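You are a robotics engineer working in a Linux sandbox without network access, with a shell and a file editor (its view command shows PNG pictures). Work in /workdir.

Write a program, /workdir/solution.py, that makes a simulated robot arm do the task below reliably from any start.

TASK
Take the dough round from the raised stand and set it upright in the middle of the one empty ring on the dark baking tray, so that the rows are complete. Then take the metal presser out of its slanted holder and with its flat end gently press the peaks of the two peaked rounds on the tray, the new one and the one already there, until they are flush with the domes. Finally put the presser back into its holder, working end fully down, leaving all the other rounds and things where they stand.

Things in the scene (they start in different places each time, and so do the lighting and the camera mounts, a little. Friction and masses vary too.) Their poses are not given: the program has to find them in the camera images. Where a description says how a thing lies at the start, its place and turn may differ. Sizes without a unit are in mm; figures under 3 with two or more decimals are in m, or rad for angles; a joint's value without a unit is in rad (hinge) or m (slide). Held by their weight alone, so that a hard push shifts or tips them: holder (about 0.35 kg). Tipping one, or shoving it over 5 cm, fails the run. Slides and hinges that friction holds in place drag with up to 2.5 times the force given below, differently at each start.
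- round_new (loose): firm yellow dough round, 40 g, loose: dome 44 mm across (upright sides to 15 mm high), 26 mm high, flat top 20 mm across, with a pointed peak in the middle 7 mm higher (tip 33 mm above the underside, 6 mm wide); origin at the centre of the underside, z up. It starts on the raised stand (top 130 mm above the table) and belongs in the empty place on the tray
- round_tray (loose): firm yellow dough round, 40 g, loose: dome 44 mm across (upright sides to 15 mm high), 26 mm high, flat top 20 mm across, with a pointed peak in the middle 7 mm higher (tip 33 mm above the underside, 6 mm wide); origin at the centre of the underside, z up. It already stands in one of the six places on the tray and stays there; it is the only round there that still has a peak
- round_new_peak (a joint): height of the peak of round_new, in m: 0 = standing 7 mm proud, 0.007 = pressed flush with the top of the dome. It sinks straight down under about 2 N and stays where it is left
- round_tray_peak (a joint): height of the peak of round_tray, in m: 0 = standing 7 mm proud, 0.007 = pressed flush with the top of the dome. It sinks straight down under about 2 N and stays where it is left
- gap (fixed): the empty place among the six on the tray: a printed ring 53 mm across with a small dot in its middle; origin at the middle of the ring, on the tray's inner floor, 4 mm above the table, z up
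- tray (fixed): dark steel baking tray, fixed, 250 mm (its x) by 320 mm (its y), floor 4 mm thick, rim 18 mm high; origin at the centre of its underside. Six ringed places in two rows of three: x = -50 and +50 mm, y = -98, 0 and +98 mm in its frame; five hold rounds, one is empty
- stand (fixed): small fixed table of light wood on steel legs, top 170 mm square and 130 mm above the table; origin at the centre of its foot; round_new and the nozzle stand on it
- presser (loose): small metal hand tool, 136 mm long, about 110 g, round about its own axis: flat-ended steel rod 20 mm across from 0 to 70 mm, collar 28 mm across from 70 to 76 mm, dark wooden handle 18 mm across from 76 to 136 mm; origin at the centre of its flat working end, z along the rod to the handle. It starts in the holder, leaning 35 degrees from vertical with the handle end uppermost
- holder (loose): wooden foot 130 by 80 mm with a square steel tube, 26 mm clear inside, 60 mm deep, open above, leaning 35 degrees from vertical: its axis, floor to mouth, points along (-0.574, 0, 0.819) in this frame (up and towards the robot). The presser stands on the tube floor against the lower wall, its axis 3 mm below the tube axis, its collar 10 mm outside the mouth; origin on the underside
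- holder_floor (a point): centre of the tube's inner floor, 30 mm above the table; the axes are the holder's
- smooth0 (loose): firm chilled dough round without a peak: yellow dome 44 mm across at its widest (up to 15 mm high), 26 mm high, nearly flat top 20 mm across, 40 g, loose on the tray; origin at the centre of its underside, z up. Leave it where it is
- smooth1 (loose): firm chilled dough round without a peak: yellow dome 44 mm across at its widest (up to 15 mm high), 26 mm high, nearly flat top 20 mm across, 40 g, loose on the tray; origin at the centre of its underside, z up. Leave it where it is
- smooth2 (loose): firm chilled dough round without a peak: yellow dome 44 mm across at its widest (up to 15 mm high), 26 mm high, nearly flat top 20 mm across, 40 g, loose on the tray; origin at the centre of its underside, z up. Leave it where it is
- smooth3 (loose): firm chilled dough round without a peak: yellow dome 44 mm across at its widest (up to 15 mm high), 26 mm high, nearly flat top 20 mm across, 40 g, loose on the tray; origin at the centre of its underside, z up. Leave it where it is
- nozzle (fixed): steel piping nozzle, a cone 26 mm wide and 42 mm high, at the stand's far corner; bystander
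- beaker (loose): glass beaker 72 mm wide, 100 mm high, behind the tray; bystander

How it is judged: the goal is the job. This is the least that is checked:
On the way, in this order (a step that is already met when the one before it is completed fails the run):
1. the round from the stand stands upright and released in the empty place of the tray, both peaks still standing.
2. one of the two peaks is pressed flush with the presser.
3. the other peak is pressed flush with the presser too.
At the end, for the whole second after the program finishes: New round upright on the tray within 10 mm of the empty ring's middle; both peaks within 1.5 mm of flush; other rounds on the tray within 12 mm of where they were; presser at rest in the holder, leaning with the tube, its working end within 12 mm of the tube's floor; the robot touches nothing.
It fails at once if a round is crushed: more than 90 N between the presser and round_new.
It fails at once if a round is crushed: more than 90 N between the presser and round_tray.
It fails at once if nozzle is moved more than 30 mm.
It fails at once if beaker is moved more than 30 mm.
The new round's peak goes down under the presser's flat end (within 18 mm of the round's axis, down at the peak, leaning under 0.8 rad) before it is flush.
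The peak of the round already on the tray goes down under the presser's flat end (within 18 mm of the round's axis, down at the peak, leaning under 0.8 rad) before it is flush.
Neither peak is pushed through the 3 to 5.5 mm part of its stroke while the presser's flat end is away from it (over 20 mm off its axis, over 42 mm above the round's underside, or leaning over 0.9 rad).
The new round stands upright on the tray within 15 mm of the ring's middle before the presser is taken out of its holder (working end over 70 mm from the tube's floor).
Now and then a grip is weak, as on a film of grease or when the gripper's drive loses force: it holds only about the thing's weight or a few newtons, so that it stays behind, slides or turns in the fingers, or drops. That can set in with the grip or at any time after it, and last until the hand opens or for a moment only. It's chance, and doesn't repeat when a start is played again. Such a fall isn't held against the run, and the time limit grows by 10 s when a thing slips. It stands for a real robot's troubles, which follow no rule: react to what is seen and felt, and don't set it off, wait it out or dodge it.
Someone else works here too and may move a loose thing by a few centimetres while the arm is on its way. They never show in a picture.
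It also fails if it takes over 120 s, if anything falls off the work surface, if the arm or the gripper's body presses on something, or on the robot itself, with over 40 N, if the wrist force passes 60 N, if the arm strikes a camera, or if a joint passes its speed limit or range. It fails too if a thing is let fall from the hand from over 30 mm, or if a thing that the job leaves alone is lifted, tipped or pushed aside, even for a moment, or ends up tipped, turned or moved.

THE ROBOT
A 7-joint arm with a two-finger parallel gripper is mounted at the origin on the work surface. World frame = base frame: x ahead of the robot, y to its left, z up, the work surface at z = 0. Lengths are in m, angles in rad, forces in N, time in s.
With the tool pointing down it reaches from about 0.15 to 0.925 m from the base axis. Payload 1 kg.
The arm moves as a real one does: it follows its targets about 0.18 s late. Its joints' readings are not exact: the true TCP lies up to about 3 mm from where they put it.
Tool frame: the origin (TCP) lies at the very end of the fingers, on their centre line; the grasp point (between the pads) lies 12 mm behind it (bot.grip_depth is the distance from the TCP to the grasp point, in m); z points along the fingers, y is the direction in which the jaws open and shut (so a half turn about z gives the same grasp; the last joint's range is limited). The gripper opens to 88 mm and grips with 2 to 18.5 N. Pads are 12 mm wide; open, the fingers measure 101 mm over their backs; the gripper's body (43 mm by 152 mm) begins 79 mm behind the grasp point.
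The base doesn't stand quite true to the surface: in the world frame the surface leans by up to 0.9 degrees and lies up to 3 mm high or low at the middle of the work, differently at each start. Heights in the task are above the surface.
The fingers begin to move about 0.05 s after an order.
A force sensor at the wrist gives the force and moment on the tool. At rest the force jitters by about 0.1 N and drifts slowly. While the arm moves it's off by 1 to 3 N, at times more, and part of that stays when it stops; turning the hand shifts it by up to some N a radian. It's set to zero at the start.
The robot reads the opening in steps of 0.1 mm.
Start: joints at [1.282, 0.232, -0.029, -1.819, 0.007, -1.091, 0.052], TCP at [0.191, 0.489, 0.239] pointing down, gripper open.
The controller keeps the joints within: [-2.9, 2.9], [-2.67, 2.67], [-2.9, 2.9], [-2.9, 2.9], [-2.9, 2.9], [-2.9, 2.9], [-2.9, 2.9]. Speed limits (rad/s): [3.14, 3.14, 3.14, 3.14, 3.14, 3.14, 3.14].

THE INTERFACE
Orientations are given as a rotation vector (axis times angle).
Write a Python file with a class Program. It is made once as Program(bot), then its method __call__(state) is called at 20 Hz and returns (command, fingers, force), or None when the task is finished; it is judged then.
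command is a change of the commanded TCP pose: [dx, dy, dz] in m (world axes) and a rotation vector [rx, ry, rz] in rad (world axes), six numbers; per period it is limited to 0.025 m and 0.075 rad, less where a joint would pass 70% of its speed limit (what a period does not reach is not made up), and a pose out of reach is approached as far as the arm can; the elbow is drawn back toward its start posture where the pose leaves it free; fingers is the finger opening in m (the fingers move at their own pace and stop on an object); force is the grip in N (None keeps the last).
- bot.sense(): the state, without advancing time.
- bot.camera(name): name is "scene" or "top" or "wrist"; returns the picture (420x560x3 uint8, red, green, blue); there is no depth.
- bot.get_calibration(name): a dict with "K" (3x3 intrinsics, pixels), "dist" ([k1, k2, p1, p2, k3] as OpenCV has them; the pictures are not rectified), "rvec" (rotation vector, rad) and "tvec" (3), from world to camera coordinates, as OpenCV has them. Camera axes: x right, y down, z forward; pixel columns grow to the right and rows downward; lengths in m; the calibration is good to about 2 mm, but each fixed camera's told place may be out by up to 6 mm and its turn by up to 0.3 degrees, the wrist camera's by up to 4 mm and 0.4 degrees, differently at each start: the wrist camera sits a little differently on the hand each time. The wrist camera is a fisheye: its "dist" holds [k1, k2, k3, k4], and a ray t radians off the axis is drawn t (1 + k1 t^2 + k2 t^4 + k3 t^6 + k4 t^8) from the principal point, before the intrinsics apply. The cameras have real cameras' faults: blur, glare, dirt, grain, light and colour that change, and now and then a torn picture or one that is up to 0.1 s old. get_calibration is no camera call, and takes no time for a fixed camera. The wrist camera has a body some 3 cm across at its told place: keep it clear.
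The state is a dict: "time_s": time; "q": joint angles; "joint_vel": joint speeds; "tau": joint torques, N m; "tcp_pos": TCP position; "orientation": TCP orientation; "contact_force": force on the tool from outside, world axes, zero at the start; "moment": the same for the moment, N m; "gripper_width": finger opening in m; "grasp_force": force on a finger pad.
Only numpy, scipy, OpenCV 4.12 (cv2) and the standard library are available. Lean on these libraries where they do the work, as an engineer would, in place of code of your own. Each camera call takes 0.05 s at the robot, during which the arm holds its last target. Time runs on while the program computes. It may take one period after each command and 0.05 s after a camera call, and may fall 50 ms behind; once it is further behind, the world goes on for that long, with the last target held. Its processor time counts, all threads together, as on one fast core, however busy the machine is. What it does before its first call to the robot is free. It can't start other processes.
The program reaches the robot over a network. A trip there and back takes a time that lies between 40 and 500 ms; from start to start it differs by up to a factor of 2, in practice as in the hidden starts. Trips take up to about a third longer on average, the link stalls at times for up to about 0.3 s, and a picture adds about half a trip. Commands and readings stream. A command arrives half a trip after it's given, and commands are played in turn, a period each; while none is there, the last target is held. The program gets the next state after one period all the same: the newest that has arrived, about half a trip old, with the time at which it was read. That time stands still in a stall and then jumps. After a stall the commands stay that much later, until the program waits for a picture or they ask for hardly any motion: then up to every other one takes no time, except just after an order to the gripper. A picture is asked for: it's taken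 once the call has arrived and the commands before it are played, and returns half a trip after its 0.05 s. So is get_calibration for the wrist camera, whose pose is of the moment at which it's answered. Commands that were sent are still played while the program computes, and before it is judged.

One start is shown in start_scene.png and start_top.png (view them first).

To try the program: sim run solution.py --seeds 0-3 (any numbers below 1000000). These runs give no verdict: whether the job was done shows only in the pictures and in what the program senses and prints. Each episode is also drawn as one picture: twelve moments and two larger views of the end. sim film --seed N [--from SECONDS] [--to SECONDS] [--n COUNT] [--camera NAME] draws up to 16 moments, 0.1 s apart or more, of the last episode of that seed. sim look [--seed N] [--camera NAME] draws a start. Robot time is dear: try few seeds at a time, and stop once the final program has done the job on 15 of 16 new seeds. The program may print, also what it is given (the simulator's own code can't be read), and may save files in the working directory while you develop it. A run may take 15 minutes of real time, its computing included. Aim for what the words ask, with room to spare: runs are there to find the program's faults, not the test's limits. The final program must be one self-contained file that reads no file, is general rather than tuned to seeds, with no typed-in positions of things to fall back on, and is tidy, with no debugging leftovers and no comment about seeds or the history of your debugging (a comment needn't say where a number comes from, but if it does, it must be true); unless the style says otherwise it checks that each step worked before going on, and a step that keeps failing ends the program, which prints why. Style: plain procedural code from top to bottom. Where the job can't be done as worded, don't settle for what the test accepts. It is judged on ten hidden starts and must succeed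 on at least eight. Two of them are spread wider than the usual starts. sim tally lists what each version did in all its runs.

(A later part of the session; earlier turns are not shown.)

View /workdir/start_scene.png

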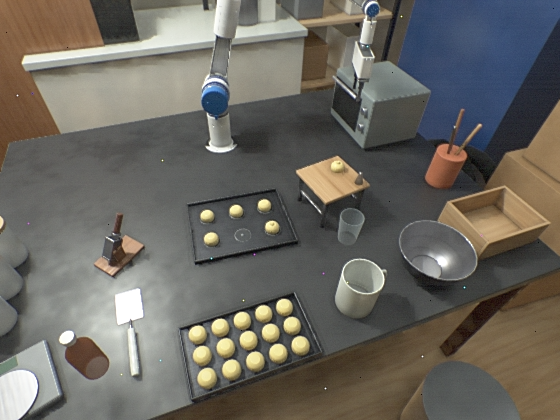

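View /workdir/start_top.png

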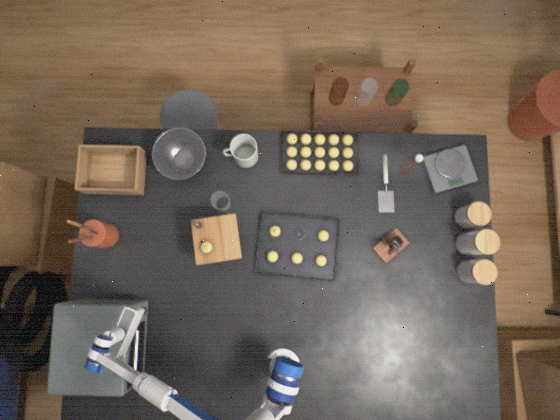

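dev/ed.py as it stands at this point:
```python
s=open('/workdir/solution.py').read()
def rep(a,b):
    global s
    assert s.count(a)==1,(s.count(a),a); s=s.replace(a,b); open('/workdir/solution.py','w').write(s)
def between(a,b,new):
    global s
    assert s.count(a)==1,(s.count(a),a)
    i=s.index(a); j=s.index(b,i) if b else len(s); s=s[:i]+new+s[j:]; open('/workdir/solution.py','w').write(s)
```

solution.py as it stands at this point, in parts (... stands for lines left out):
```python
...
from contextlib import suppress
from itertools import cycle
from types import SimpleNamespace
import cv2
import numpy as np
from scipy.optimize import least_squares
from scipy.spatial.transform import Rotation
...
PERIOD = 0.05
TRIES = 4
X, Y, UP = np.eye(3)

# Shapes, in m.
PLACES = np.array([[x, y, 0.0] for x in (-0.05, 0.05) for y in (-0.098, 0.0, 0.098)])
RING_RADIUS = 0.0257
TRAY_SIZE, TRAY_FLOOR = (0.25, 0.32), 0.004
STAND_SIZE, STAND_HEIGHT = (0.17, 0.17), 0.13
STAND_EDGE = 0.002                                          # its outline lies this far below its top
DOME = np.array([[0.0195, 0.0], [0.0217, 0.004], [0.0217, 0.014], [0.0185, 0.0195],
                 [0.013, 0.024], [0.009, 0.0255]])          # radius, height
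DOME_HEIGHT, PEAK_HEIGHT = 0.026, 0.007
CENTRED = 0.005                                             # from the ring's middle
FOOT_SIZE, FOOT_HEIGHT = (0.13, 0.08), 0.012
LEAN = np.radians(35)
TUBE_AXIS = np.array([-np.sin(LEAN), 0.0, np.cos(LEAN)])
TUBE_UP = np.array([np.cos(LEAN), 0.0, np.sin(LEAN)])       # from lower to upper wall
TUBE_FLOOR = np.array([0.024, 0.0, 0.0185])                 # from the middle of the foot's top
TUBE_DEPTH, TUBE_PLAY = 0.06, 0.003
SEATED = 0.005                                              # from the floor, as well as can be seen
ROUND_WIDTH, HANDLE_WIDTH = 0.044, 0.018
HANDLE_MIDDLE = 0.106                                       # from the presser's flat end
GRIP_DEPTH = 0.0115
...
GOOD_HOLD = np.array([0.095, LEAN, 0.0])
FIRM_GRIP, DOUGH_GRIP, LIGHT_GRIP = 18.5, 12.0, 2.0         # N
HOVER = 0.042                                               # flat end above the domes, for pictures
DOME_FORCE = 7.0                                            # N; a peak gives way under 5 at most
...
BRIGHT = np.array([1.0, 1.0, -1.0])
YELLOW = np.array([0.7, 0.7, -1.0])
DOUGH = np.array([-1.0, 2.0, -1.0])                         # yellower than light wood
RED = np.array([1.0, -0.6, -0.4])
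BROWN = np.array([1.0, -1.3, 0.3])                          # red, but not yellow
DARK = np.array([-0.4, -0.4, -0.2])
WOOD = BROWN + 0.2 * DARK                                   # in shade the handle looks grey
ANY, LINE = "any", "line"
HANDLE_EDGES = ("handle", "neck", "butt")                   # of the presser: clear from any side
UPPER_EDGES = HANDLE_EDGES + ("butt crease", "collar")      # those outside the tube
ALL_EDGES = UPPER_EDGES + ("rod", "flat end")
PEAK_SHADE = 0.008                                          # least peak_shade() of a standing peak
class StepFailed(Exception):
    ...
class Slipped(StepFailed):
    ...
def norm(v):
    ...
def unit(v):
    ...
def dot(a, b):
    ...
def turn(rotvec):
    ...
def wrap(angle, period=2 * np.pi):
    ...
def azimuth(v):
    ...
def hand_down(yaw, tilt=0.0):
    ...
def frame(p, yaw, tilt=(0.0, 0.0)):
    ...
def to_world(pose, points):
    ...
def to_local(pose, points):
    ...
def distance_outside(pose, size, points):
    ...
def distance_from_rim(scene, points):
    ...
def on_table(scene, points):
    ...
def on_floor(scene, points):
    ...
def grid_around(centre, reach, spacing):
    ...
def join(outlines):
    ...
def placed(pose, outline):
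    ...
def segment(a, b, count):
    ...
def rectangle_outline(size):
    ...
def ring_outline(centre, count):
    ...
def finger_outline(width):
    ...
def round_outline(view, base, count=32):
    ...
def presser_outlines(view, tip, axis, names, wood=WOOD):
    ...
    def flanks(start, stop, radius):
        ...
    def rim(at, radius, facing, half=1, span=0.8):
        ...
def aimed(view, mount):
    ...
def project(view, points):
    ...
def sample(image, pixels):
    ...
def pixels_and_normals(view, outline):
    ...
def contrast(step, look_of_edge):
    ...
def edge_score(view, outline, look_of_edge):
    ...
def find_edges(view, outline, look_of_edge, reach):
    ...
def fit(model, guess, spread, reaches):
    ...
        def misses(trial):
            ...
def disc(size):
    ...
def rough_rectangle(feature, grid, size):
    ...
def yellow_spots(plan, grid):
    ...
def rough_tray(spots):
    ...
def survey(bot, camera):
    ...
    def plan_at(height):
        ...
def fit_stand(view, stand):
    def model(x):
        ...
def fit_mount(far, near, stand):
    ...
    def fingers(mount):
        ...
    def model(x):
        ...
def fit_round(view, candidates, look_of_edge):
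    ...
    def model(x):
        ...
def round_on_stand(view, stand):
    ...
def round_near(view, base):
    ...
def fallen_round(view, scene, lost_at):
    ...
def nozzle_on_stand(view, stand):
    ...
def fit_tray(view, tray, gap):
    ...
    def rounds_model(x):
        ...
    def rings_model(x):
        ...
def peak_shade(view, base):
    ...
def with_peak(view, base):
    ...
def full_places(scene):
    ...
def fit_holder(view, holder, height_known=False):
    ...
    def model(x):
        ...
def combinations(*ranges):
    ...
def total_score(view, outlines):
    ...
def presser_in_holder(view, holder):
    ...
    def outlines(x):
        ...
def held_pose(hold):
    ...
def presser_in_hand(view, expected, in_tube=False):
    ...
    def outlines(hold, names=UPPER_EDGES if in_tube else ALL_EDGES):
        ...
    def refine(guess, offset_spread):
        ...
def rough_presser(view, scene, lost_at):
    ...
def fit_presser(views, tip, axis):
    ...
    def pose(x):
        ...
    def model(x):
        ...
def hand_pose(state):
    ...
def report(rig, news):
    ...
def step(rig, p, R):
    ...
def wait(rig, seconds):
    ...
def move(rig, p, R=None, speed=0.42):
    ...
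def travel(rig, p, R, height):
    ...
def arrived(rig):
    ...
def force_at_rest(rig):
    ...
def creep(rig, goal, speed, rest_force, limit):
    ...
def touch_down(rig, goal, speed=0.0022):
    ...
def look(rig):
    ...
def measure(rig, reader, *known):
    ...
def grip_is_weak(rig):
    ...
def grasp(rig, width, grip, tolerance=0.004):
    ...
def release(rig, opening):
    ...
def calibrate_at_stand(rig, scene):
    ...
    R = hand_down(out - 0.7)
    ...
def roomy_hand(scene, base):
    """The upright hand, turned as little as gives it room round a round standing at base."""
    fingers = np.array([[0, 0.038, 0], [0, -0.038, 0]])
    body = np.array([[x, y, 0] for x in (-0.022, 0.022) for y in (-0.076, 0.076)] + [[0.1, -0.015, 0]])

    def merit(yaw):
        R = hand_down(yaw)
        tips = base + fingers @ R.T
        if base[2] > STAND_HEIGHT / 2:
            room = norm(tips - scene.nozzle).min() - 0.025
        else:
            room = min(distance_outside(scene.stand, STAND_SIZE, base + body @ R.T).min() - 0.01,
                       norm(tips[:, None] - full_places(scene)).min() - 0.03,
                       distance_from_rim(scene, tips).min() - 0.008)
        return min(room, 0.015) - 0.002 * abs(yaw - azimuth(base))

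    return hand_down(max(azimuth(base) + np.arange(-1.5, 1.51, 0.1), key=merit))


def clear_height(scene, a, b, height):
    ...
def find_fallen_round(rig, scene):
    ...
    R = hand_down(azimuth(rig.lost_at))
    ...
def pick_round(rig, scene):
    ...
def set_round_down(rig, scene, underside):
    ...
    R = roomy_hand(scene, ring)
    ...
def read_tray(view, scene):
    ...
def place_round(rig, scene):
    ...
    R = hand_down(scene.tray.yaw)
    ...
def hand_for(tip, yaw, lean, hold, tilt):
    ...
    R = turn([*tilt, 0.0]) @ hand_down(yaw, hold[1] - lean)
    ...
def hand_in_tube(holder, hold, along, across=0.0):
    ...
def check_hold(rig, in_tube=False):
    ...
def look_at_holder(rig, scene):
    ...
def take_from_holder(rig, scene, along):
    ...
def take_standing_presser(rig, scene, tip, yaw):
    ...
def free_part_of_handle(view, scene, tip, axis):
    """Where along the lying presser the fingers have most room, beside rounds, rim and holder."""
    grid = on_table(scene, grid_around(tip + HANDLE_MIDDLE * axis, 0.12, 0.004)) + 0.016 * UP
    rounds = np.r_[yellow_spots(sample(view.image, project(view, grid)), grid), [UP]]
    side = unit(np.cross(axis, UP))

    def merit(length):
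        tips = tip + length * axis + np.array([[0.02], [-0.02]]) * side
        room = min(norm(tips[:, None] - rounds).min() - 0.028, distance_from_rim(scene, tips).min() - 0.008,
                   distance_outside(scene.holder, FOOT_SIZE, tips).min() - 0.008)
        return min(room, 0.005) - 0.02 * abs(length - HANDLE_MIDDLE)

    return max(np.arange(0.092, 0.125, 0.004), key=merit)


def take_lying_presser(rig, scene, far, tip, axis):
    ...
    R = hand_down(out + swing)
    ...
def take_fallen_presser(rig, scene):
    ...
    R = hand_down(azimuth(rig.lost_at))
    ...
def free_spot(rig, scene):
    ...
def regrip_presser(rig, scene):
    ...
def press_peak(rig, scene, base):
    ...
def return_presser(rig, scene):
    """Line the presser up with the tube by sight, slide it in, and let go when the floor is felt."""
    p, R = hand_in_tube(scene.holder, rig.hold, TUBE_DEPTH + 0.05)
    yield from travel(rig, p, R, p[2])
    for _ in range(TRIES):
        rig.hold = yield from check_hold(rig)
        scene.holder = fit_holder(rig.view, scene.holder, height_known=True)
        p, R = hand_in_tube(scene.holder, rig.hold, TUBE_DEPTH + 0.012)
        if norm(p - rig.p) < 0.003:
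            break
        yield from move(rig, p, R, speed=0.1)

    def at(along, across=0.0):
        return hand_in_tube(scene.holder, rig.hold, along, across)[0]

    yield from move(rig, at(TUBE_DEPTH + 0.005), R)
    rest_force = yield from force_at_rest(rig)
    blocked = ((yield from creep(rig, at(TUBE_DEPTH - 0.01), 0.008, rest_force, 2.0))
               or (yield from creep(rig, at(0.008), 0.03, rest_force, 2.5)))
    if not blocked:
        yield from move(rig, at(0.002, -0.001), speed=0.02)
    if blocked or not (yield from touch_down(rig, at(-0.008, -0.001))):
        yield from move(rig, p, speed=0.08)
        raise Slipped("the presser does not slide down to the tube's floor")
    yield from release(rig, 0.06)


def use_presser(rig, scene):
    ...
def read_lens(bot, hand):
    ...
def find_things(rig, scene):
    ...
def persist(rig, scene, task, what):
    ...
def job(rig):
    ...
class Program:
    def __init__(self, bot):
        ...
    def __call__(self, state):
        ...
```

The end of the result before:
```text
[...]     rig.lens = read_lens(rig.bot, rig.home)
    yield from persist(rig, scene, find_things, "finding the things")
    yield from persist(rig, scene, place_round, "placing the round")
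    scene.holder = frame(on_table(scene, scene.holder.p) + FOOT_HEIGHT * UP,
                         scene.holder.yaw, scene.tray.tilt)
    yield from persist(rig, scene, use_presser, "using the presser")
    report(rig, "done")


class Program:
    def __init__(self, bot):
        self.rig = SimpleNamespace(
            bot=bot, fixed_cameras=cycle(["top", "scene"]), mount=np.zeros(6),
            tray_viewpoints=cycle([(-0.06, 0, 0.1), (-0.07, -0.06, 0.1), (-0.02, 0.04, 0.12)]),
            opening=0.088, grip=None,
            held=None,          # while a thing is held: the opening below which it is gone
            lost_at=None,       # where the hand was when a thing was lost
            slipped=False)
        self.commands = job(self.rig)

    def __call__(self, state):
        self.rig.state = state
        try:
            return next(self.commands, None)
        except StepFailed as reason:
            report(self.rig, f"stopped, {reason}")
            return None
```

```bash
cd /workdir; grep -c '' solution.py; grep '^def ' solution.py | cut -d'(' -f1 | sort | uniq -d; python3 -m pyflakes solution.py 2>&1 | head; sed -n '76,/^def calibrate_at_stand/p' solution.py | sed -n '60,130p;330,560p'
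```

```text
1229
def on_floor(scene, points):
    """The points straight below on the tray, or on the work surface beside it."""
    in_tray = distance_outside(scene.tray, TRAY_SIZE, points) == 0
    return on_table(scene, points) + TRAY_FLOOR * in_tray[..., None] * UP


def grid_around(centre, reach, spacing):
    steps = np.arange(-reach, reach + spacing / 2, spacing)
    return centre + np.stack(np.meshgrid(steps, steps, [0.0], indexing="ij"), -1)[:, :, 0]


# ---------------------------------------------------------------- outlines
# An outline is (points, tangents), running clockwise as the camera sees it.

def join(outlines):
    return tuple(np.concatenate(part, -2) for part in zip(*outlines))


def placed(pose, outline):
    return to_world(pose, outline[0]), outline[1] @ pose.R.T


def segment(a, b, count):
    a, b = np.array(a), np.array(b)
    return a + np.linspace(0.08, 0.92, count)[:, None] * (b - a), np.tile(unit(b - a), (count, 1))


def rectangle_outline(size):
    corners = np.array([[1, 1, 0], [1, -1, 0], [-1, -1, 0], [-1, 1, 0]]) * [*size, 0] / 2
    return join([segment(corners[i - 1], corners[i], 22) for i in range(4)])


def ring_outline(centre, count):
    angle = np.linspace(0, 2 * np.pi, count, endpoint=False)[:, None]
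    out = np.cos(angle) * X + np.sin(angle) * Y
    return centre + RING_RADIUS * out, np.cross(out, UP)


def finger_outline(width):
    """The last 22 mm of both fingers, in the tool frame."""
    y = width / 2
    points, tangents = join([
        segment([-0.006, y + 0.0004, -0.022], [-0.006, y + 0.0004, -0.002], 14),
        segment([-0.006, y + 0.0004, -0.0015], [0.004, y + 0.0004, -0.0015], 5),
        segment([0.005, y + 0.0032, 0.0015], [0.005, y + 0.0052, 0.0015], 6),
        segment([0.005, y + 0.0069, -0.002], [0.005, y + 0.008, -0.022], 14)])
    return join([(points, tangents), (points * [1, -1, 1], tangents * [-1, 1, -1])])


def round_outline(view, base, count=32):
    """Silhouette of upright rounds with their undersides at base (..., 3)."""
    base = base[..., None, :]
    sight = base + 0.5 * DOME_HEIGHT * UP - view.eye
    ray = unit(sight)
    across = unit(np.cross(ray, X))
    angle = np.linspace(0, 2 * np.pi, count, endpoint=False)[:, None]
    out = np.cos(angle) * across + np.sin(angle) * np.cross(ray, across)
    normal = out - ray * DOME[:, 0].max() / norm(sight)[..., None]
    level = normal * [1, 1, 0]
    extreme = DOME[(norm(level)[..., None] * DOME[:, 0] + normal[..., 2:] * DOME[:, 1]).argmax(-1)]
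    return base + unit(level) * extreme[..., :1] + UP * extreme[..., 1:], np.cross(ray, out)


def presser_outlines(view, tip, axis, names, wood=WOOD):
    """The named edges of pressers with their flat ends at tip (..., 3), as (outline, look) pairs."""
    tip, axis = tip[..., None, :], axis[..., None, :]
    side = unit(np.cross(axis, tip - view.eye))
    near = np.cross(axis, side)
    eye_at = dot(view.eye - tip, axis)

    def flanks(start, stop, radius):
    x, (support,) = fit(model, [*stand.p, stand.yaw], [0.02, 0.02, 0.005, 0.1], (20, 10, 4, 2))
    if support < 0.6:
        raise StepFailed("the stand's edges are not clear")
    return frame(x[:3], x[3])


def fit_mount(far, near, stand):
    """Camera mount and stand pose from two turns of the hand, and the fingers before the stand."""
    def fingers(mount):
        return [(aimed(near, mount), placed(near.hand, finger_outline(near.width)), DARK)]

    def model(x):
        top = placed(frame(x[6:9], x[9], x[10:12]), rectangle_outline(np.add(STAND_SIZE, x[12])))
        return fingers(x[:6]) + [(aimed(view, x[:6]), top, BRIGHT) for view in (far, near)]

    shift, _ = fit(lambda x: fingers(np.r_[x, 0, 0, 0]), np.zeros(3), [0.004] * 3, (8, 4, 2))
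    x, support = fit(model, [*shift, 0, 0, 0, *stand.p, stand.yaw, 0, 0, 0],
                     [0.003] * 3 + [0.008] * 3 + [0.01] * 3 + [0.02, 0.01, 0.01, 0.0005], (7, 3, 2))
    if min(support) < 0.5 or norm(x[:3]) > 0.01:
        raise StepFailed("the wrist camera's mount could not be measured")
    return x[:6], frame(x[6:9] + STAND_EDGE * UP, x[9], x[10:12])


def fit_round(view, candidates, look_of_edge):
    """Middle of the underside of the round that stands at or near one of the candidates."""
    candidates = candidates.reshape(-1, 3)
    start = candidates[edge_score(view, round_outline(view, candidates, 24), look_of_edge).argmax()]

    def model(x):
        return [(view, round_outline(view, np.r_[x, start[2]], 48), look_of_edge)]

    x, (support,) = fit(model, start[:2], [0.005, 0.005], (4, 2))
    if support < 0.4:
        raise StepFailed("no upright round where one should be")
    return np.r_[x, start[2]]


def round_on_stand(view, stand):
    spots = to_world(stand, grid_around(np.zeros(3), STAND_SIZE[0] / 2 - 0.005, 0.0025))
    return fit_round(view, spots, DOUGH)


def round_near(view, base):
    return fit_round(view, grid_around(base, 0.045, 0.0025), DOUGH)


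def fallen_round(view, scene, lost_at):
    """The new round, wherever it has come to stand near the place where it was lost."""
    if distance_outside(scene.stand, STAND_SIZE, lost_at) < 0.03:
        with suppress(StepFailed):
            return with_peak(view, round_on_stand(view, scene.stand))
    grid = on_table(scene, grid_around(lost_at, 0.3, 0.004)) + 0.016 * UP
    spots = yellow_spots(sample(view.image, project(view, grid)), grid)
    others = norm((spots[:, None] - full_places(scene))[..., :2]).min(1)
    for spot in sorted(spots[others > 0.02], key=lambda spot: norm(spot - lost_at)):
        with suppress(StepFailed):
            spots_near = grid_around(on_floor(scene, spot), 0.012, 0.003)
            return with_peak(view, fit_round(view, spots_near, YELLOW))
    raise StepFailed("the new round is not seen standing upright anywhere near where it fell")


def nozzle_on_stand(view, stand):
    """The nozzle stands on the corner of the stand that is darkest."""
    corners = 0.06 * np.array([[1, 1, 0], [1, -1, 0], [-1, -1, 0], [-1, 1, 0]])
    patches = [to_world(stand, grid_around(c + 0.01 * UP, 0.008, 0.002)) for c in corners]
    light = [(sample(view.image, project(view, patch)) @ BRIGHT).mean() for patch in patches]
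    return to_world(stand, corners[np.argmin(light)])


def fit_tray(view, tray, gap):
    """Tray pose: first from the five rounds, then exactly from the printed rings."""
    full = np.delete(PLACES, gap, 0)
    rings = [ring_outline(PLACES[gap], 60), join([ring_outline(place, 30) for place in full])]

    def rounds_model(x):
        bases = to_world(frame(x[:3], x[3], tray.tilt), full)
        return [(view, tuple(a.reshape(-1, 3) for a in round_outline(view, bases)), YELLOW)]

    def rings_model(x):
        return [(view, placed(frame(x[:3], x[3], x[4:]), ring), LINE) for ring in rings]

    rough, (rounds_support,) = fit(rounds_model, [*tray.p, tray.yaw],
                                   [0.02, 0.02, 0.001, 0.05], (18, 9, 4))
    x, rings_support = fit(rings_model, [*rough, *tray.tilt],
                           [0.003, 0.003, 0.003, 0.02, 0.005, 0.005], (3, 2, 1.5))
    if max(rings_support) > 0.45:
        return frame(x[:3], x[3], x[4:])
    if rounds_support > 0.4:                        # glare hides the rings
        return frame(rough[:3], rough[3], tray.tilt)
    raise StepFailed("neither the rings nor the rounds on the tray are clear")


def peak_shade(view, base):
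    """How dark the crease round a peak is, relative to the dome; near 0 on a smooth top."""
    patch = grid_around(base + (DOME_HEIGHT + 0.001) * UP, 0.016, 0.001)
    grey = sample(cv2.medianBlur(view.raw, 3), project(view, patch)).mean(2).astype(np.float32)
    crease = cv2.morphologyEx(cv2.GaussianBlur(grey, (0, 0), 0.8), cv2.MORPH_BLACKHAT, disc(9))
    top = norm(patch - patch[16, 16]) < 0.009
    return crease[top].mean() / grey[top].mean()


def with_peak(view, base):
    if peak_shade(view, base) < PEAK_SHADE:
        raise StepFailed("the new round does not show its peak on top")
    return base


def full_places(scene):
    return to_world(scene.tray, np.delete(PLACES, scene.gap, 0))


def fit_holder(view, holder, height_known=False):
    """Pose of the top of the holder's foot, which may have been moved some centimetres."""
    grid = grid_around(holder.p, 0.16, 0.004)
    rough = rough_rectangle(np.float32(sample(view.image, project(view, grid)) @ RED),
                            grid, FOOT_SIZE)

    def model(x):
        return [(view, placed(frame(x[:3], x[3], holder.tilt), rectangle_outline(FOOT_SIZE)), RED)]

    x, (support,) = fit(model, [*rough.p, holder.yaw + wrap(rough.yaw - holder.yaw, np.pi)],
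                        [0.01, 0.01, 0.0002 if height_known else 0.002, 0.1], (8, 4, 2))
    if support < 0.5:
        raise StepFailed("the holder's foot is not clear")
    return frame(x[:3], x[3], holder.tilt)


def combinations(*ranges):
    return np.reshape(np.meshgrid(*ranges), (len(ranges), -1))


def total_score(view, outlines):
    return sum(edge_score(view, *part) for part in outlines)


def presser_in_holder(view, holder):
    """How far the presser's flat end is above the tube's floor; None if it is not in the tube."""
    def outlines(x):
        along, sideways = (np.asarray(v)[..., None] for v in x)
        tip = to_world(holder, TUBE_FLOOR - TUBE_PLAY * TUBE_UP + along * TUBE_AXIS)
        return presser_outlines(view, tip, unit(TUBE_AXIS + sideways * Y) @ holder.R.T, HANDLE_EDGES)

    tried = combinations(np.arange(-0.002, 0.03, 0.002), np.arange(-0.06, 0.061, 0.015))
    score = total_score(view, outlines(tried))
    if score.max() < 1.9:
        return None
    x, _ = fit(lambda x: [(view, *part) for part in outlines(x)], tried[:, score.argmax()],
               [0.002, 0.02], (2,))
    return x[0]


def held_pose(hold):
    """Flat end and axis of the presser in the tool frame."""
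    length, angle, offset = (np.asarray(v)[..., None] for v in hold)
    axis = -np.sin(angle) * X - np.cos(angle) * UP
    return offset * np.cross(axis, Y) - GRIP_DEPTH * UP - length * axis, axis


def presser_in_hand(view, expected, in_tube=False):
    """The hold on the presser as the camera sees it; of holds that fit alike, the expected one.

    In the tube, the presser cannot have turned and its flat end is hidden.
    """
    def outlines(hold, names=UPPER_EDGES if in_tube else ALL_EDGES):
        tip, axis = held_pose(hold)
        return presser_outlines(view, to_world(view.hand, tip), axis @ view.hand.R.T, names)

    def refine(guess, offset_spread):
        hold, support = fit(lambda x: [(view, *part) for part in outlines(x)], guess,
                            [0.003, 0.001 if in_tube else 0.03, offset_spread], (3, 2))
        return hold, dict(zip(ALL_EDGES, support)), total_score(view, outlines(hold[:, None]))[0]

    hold, support, score = refine(expected, 0.0005)
    ends = support["neck"], max(support["butt"], support["butt crease"]), support.get("flat end", 1)
    if min(ends) < 0.7:
        lengths = np.arange(0.082, 0.14, 0.002)
        if in_tube:
            tried = combinations(lengths, [expected[1]], [0.0])
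            best = total_score(view, outlines(tried)).argmax()
        else:
            tried = combinations(lengths, np.arange(-0.3, 1.3, 0.04), [-0.008, -0.004, 0, 0.004])
            best = total_score(view, outlines(tried, ALL_EDGES[1:])).argmax()
        other = refine(tried[:, best], 0.0005 if in_tube else 0.002)
        if other[2] > score + 0.6 and sum(other[1].values()) > sum(support.values()):
            hold, support, score = other
    if np.mean(list(support.values())) < 0.4:
        raise StepFailed("the presser is not seen clearly in the fingers")
    return hold


def rough_presser(view, scene, lost_at):
    """Flat end and axis of the presser lying or standing near the place where it was lost."""
    grid = on_floor(scene, grid_around(lost_at, 0.28, 0.004))
    yaws = np.radians(np.arange(0, 360, 6))
    lying = unit(np.c_[np.cos(yaws), np.sin(yaws), np.full(len(yaws), 0.057)])
    best_score, best = -np.inf, None
    for axes, tip_height in ((lying, 0.01), (UP[None], 0.0)):
        middles = grid + (tip_height + HANDLE_MIDDLE * axes[0, 2]) * UP
        brown = cv2.GaussianBlur(sample(view.image, project(view, middles)) @ BROWN, (0, 0), 1)
        narrow = cv2.morphologyEx(brown, cv2.MORPH_TOPHAT, disc(9))
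        narrow[(distance_outside(scene.holder, FOOT_SIZE, middles) < 0.004)
               | (distance_outside(scene.stand, STAND_SIZE, middles) < 0.01)
               | (norm(middles) > 0.8)] = 0
        middles = middles.reshape(-1, 3)[np.argsort(-narrow.ravel())[:max(120, 1500 // len(axes))]]
        tips = (middles[:, None] - HANDLE_MIDDLE * axes).reshape(-1, 3)
        directions = np.tile(axes, (len(middles), 1))
        score = total_score(view, presser_outlines(view, tips, directions,
                                                   HANDLE_EDGES + ("rod", "flat end"), BROWN))
        if score.max() > best_score:
            best_score, best = score.max(), (tips[score.argmax()], directions[score.argmax()])
    return best


def fit_presser(views, tip, axis):
    """Flat end and axis of the loose presser; one that stands is known to be upright."""
    standing = axis[2] > 0.9

    def pose(x):
        direction = turn(x[3:]) @ axis
        return tip + HANDLE_MIDDLE * (axis - direction) + x[:3], direction

    names, wood = (ALL_EDGES, WOOD) if standing else (HANDLE_EDGES, BROWN)

    def model(x):
        return [(view, *part) for view in views for part in presser_outlines(view, *pose(x), names, wood)]

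    tried = grid_around(np.zeros(3), 0.014, 0.002).reshape(-1, 3)
    score = total_score(views[-1], presser_outlines(views[-1], tip + tried, axis, names, wood))
    spread = [0.004, 0.004, 0.002] + ([0.001] * 3 if standing else [0.03, 0.03, 0.08])
    x, support = fit(model, np.r_[tried[score.argmax()], 0, 0, 0], spread, (5, 3, 2))
    if np.mean(support) < 0.55:
```

```bash
cd /workdir; python3 - <<'E'
import sys; sys.path.insert(0,'dev')
from ed import *
rep("# its outline lies this far below its top","# from its top down to its outline")
rep('"""The named edges of pressers with their flat ends at tip (..., 3), as (outline, look) pairs."""','"""The named edges of pressers with flat ends at tip (..., 3), as (outline, look) pairs."""')
rep('''        return presser_outlines(view, tip, unit(TUBE_AXIS + sideways * Y) @ holder.R.T, HANDLE_EDGES)''','''        axis = unit(TUBE_AXIS + sideways * Y) @ holder.R.T
        return presser_outlines(view, tip, axis, HANDLE_EDGES)''')
rep('''        return [(view, *part) for view in views for part in presser_outlines(view, *pose(x), names, wood)]''','''        return [(view, *part) for view in views
                for part in presser_outlines(view, *pose(x), names, wood)]''')
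rep('''    body = np.array([[x, y, 0] for x in (-0.022, 0.022) for y in (-0.076, 0.076)] + [[0.1, -0.015, 0]])''','''    body = np.array([[x, y, 0] for x in (-0.022, 0.022) for y in (-0.076, 0.076)]
                    + [[0.1, -0.015, 0]])                   # the camera''')
rep('''.min() - 0.028, distance_from_rim''','''.min() - 0.028,
                   distance_from_rim''')
rep('"""Line the presser up with the tube by sight, slide it in, and let go when the floor is felt."""','"""Line the presser up with the tube by sight, slide it in, let go when the floor is felt."""')
rep('''    rounds = np.r_[yellow_spots(sample(view.image, project(view, grid)), grid), [UP]]''','''    rounds = yellow_spots(sample(view.image, project(view, grid)), grid)''')
rep("rounds).min() - 0.028","rounds).min(initial=1.0) - 0.028")
between("    hold, support, score = refine(expected, 0.0005)","    if np.mean(list(support",'''    hold, support, score = refine(expected, 0.0005)
    ends = support["neck"], max(support["butt"], support["butt crease"]), support.get("flat end", 1)
    if min(ends) < 0.7:
        lengths = np.arange(0.082, 0.14, 0.002)
        if in_tube:
            tried = combinations(lengths, [expected[1]], [0.0])
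            best = total_score(view, outlines(tried)).argmax()
        else:
            tried = combinations(lengths, np.arange(-0.3, 1.3, 0.04), [-0.008, -0.004, 0, 0.004])
            best = total_score(view, outlines(tried, ALL_EDGES[1:])).argmax()
        other, other_support, other_score = refine(tried[:, best], 0.0005 if in_tube else 0.002)
        if other_score > score + 0.6 and sum(other_support.values()) > sum(support.values()):
            hold, support = other, other_support
''')
E
awk 'length>100' solution.py; sim run solution.py --seeds 200-203
```

```text
seed 200: ran (72.18 s, 1.05 s of it while the program computed)
  peaks (forces smoothed over 0.04 s; joint_speed as a share of its limit): {'wrist_N': 7.62, 'joint_speed': 0.36}
  printed:
     24.4 s: the round stands upright, 2.0 mm from the ring's middle
     45.6 s: pressed down to the dome; the peak's shade went from 0.092 to 0.002
     54.9 s: pressed down to the dome; the peak's shade went from 0.103 to 0.002
     70.8 s: the presser is back, seen 2.7 mm from the tube's floor
     70.8 s: done
seed 201: ran (74.14 s, 1.09 s of it while the program computed)
  peaks (forces smoothed over 0.04 s; joint_speed as a share of its limit): {'wrist_N': 7.8, 'joint_speed': 0.36}
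  printed:
     24.9 s: the round stands upright, 0.8 mm from the ring's middle
     46.5 s: pressed down to the dome; the peak's shade went from 0.114 to 0.001
     57.8 s: pressed down to the dome; the peak's shade went from 0.121 to 0.002
     72.7 s: the presser is back, seen 1.6 mm from the tube's floor
     72.7 s: done
seed 202: ran (74.28 s, 0.52 s of it while the program computed)
  peaks (forces smoothed over 0.04 s; joint_speed as a share of its limit): {'wrist_N': 8.11, 'joint_speed': 0.35}
  printed:
     23.8 s: the round stands upright, 0.9 mm from the ring's middle
     48.0 s: pressed down to the dome; the peak's shade went from 0.093 to 0.002
     57.7 s: pressed down to the dome; the peak's shade went from 0.074 to 0.003
     72.9 s: the presser is back, seen 1.4 mm from the tube's floor
     72.9 s: done
seed 203: ran (73.6 s, 0.88 s of it while the program computed)
  peaks (forces smoothed over 0.04 s; joint_speed as a share of its limit): {'wrist_N': 8.56, 'joint_speed': 0.36}
  printed:
     25.1 s: the round stands upright, 1.3 mm from the ring's middle
     44.8 s: pressed down to the dome; the peak's shade went from 0.083 to 0.001
     54.8 s: pressed down to the dome; the peak's shade went from 0.076 to 0.001
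     72.2 s: the presser is back, seen 2.0 mm from the tube's floor
     72.2 s: done
seed 200 drawn, picture: /workdir/pics/film_18_200.png
seed 201 drawn, picture: /workdir/pics/film_18_201.png
seed 202 drawn, picture: /workdir/pics/film_18_202.png
seed 203 drawn, picture: /workdir/pics/film_18_203.png
4 run
```

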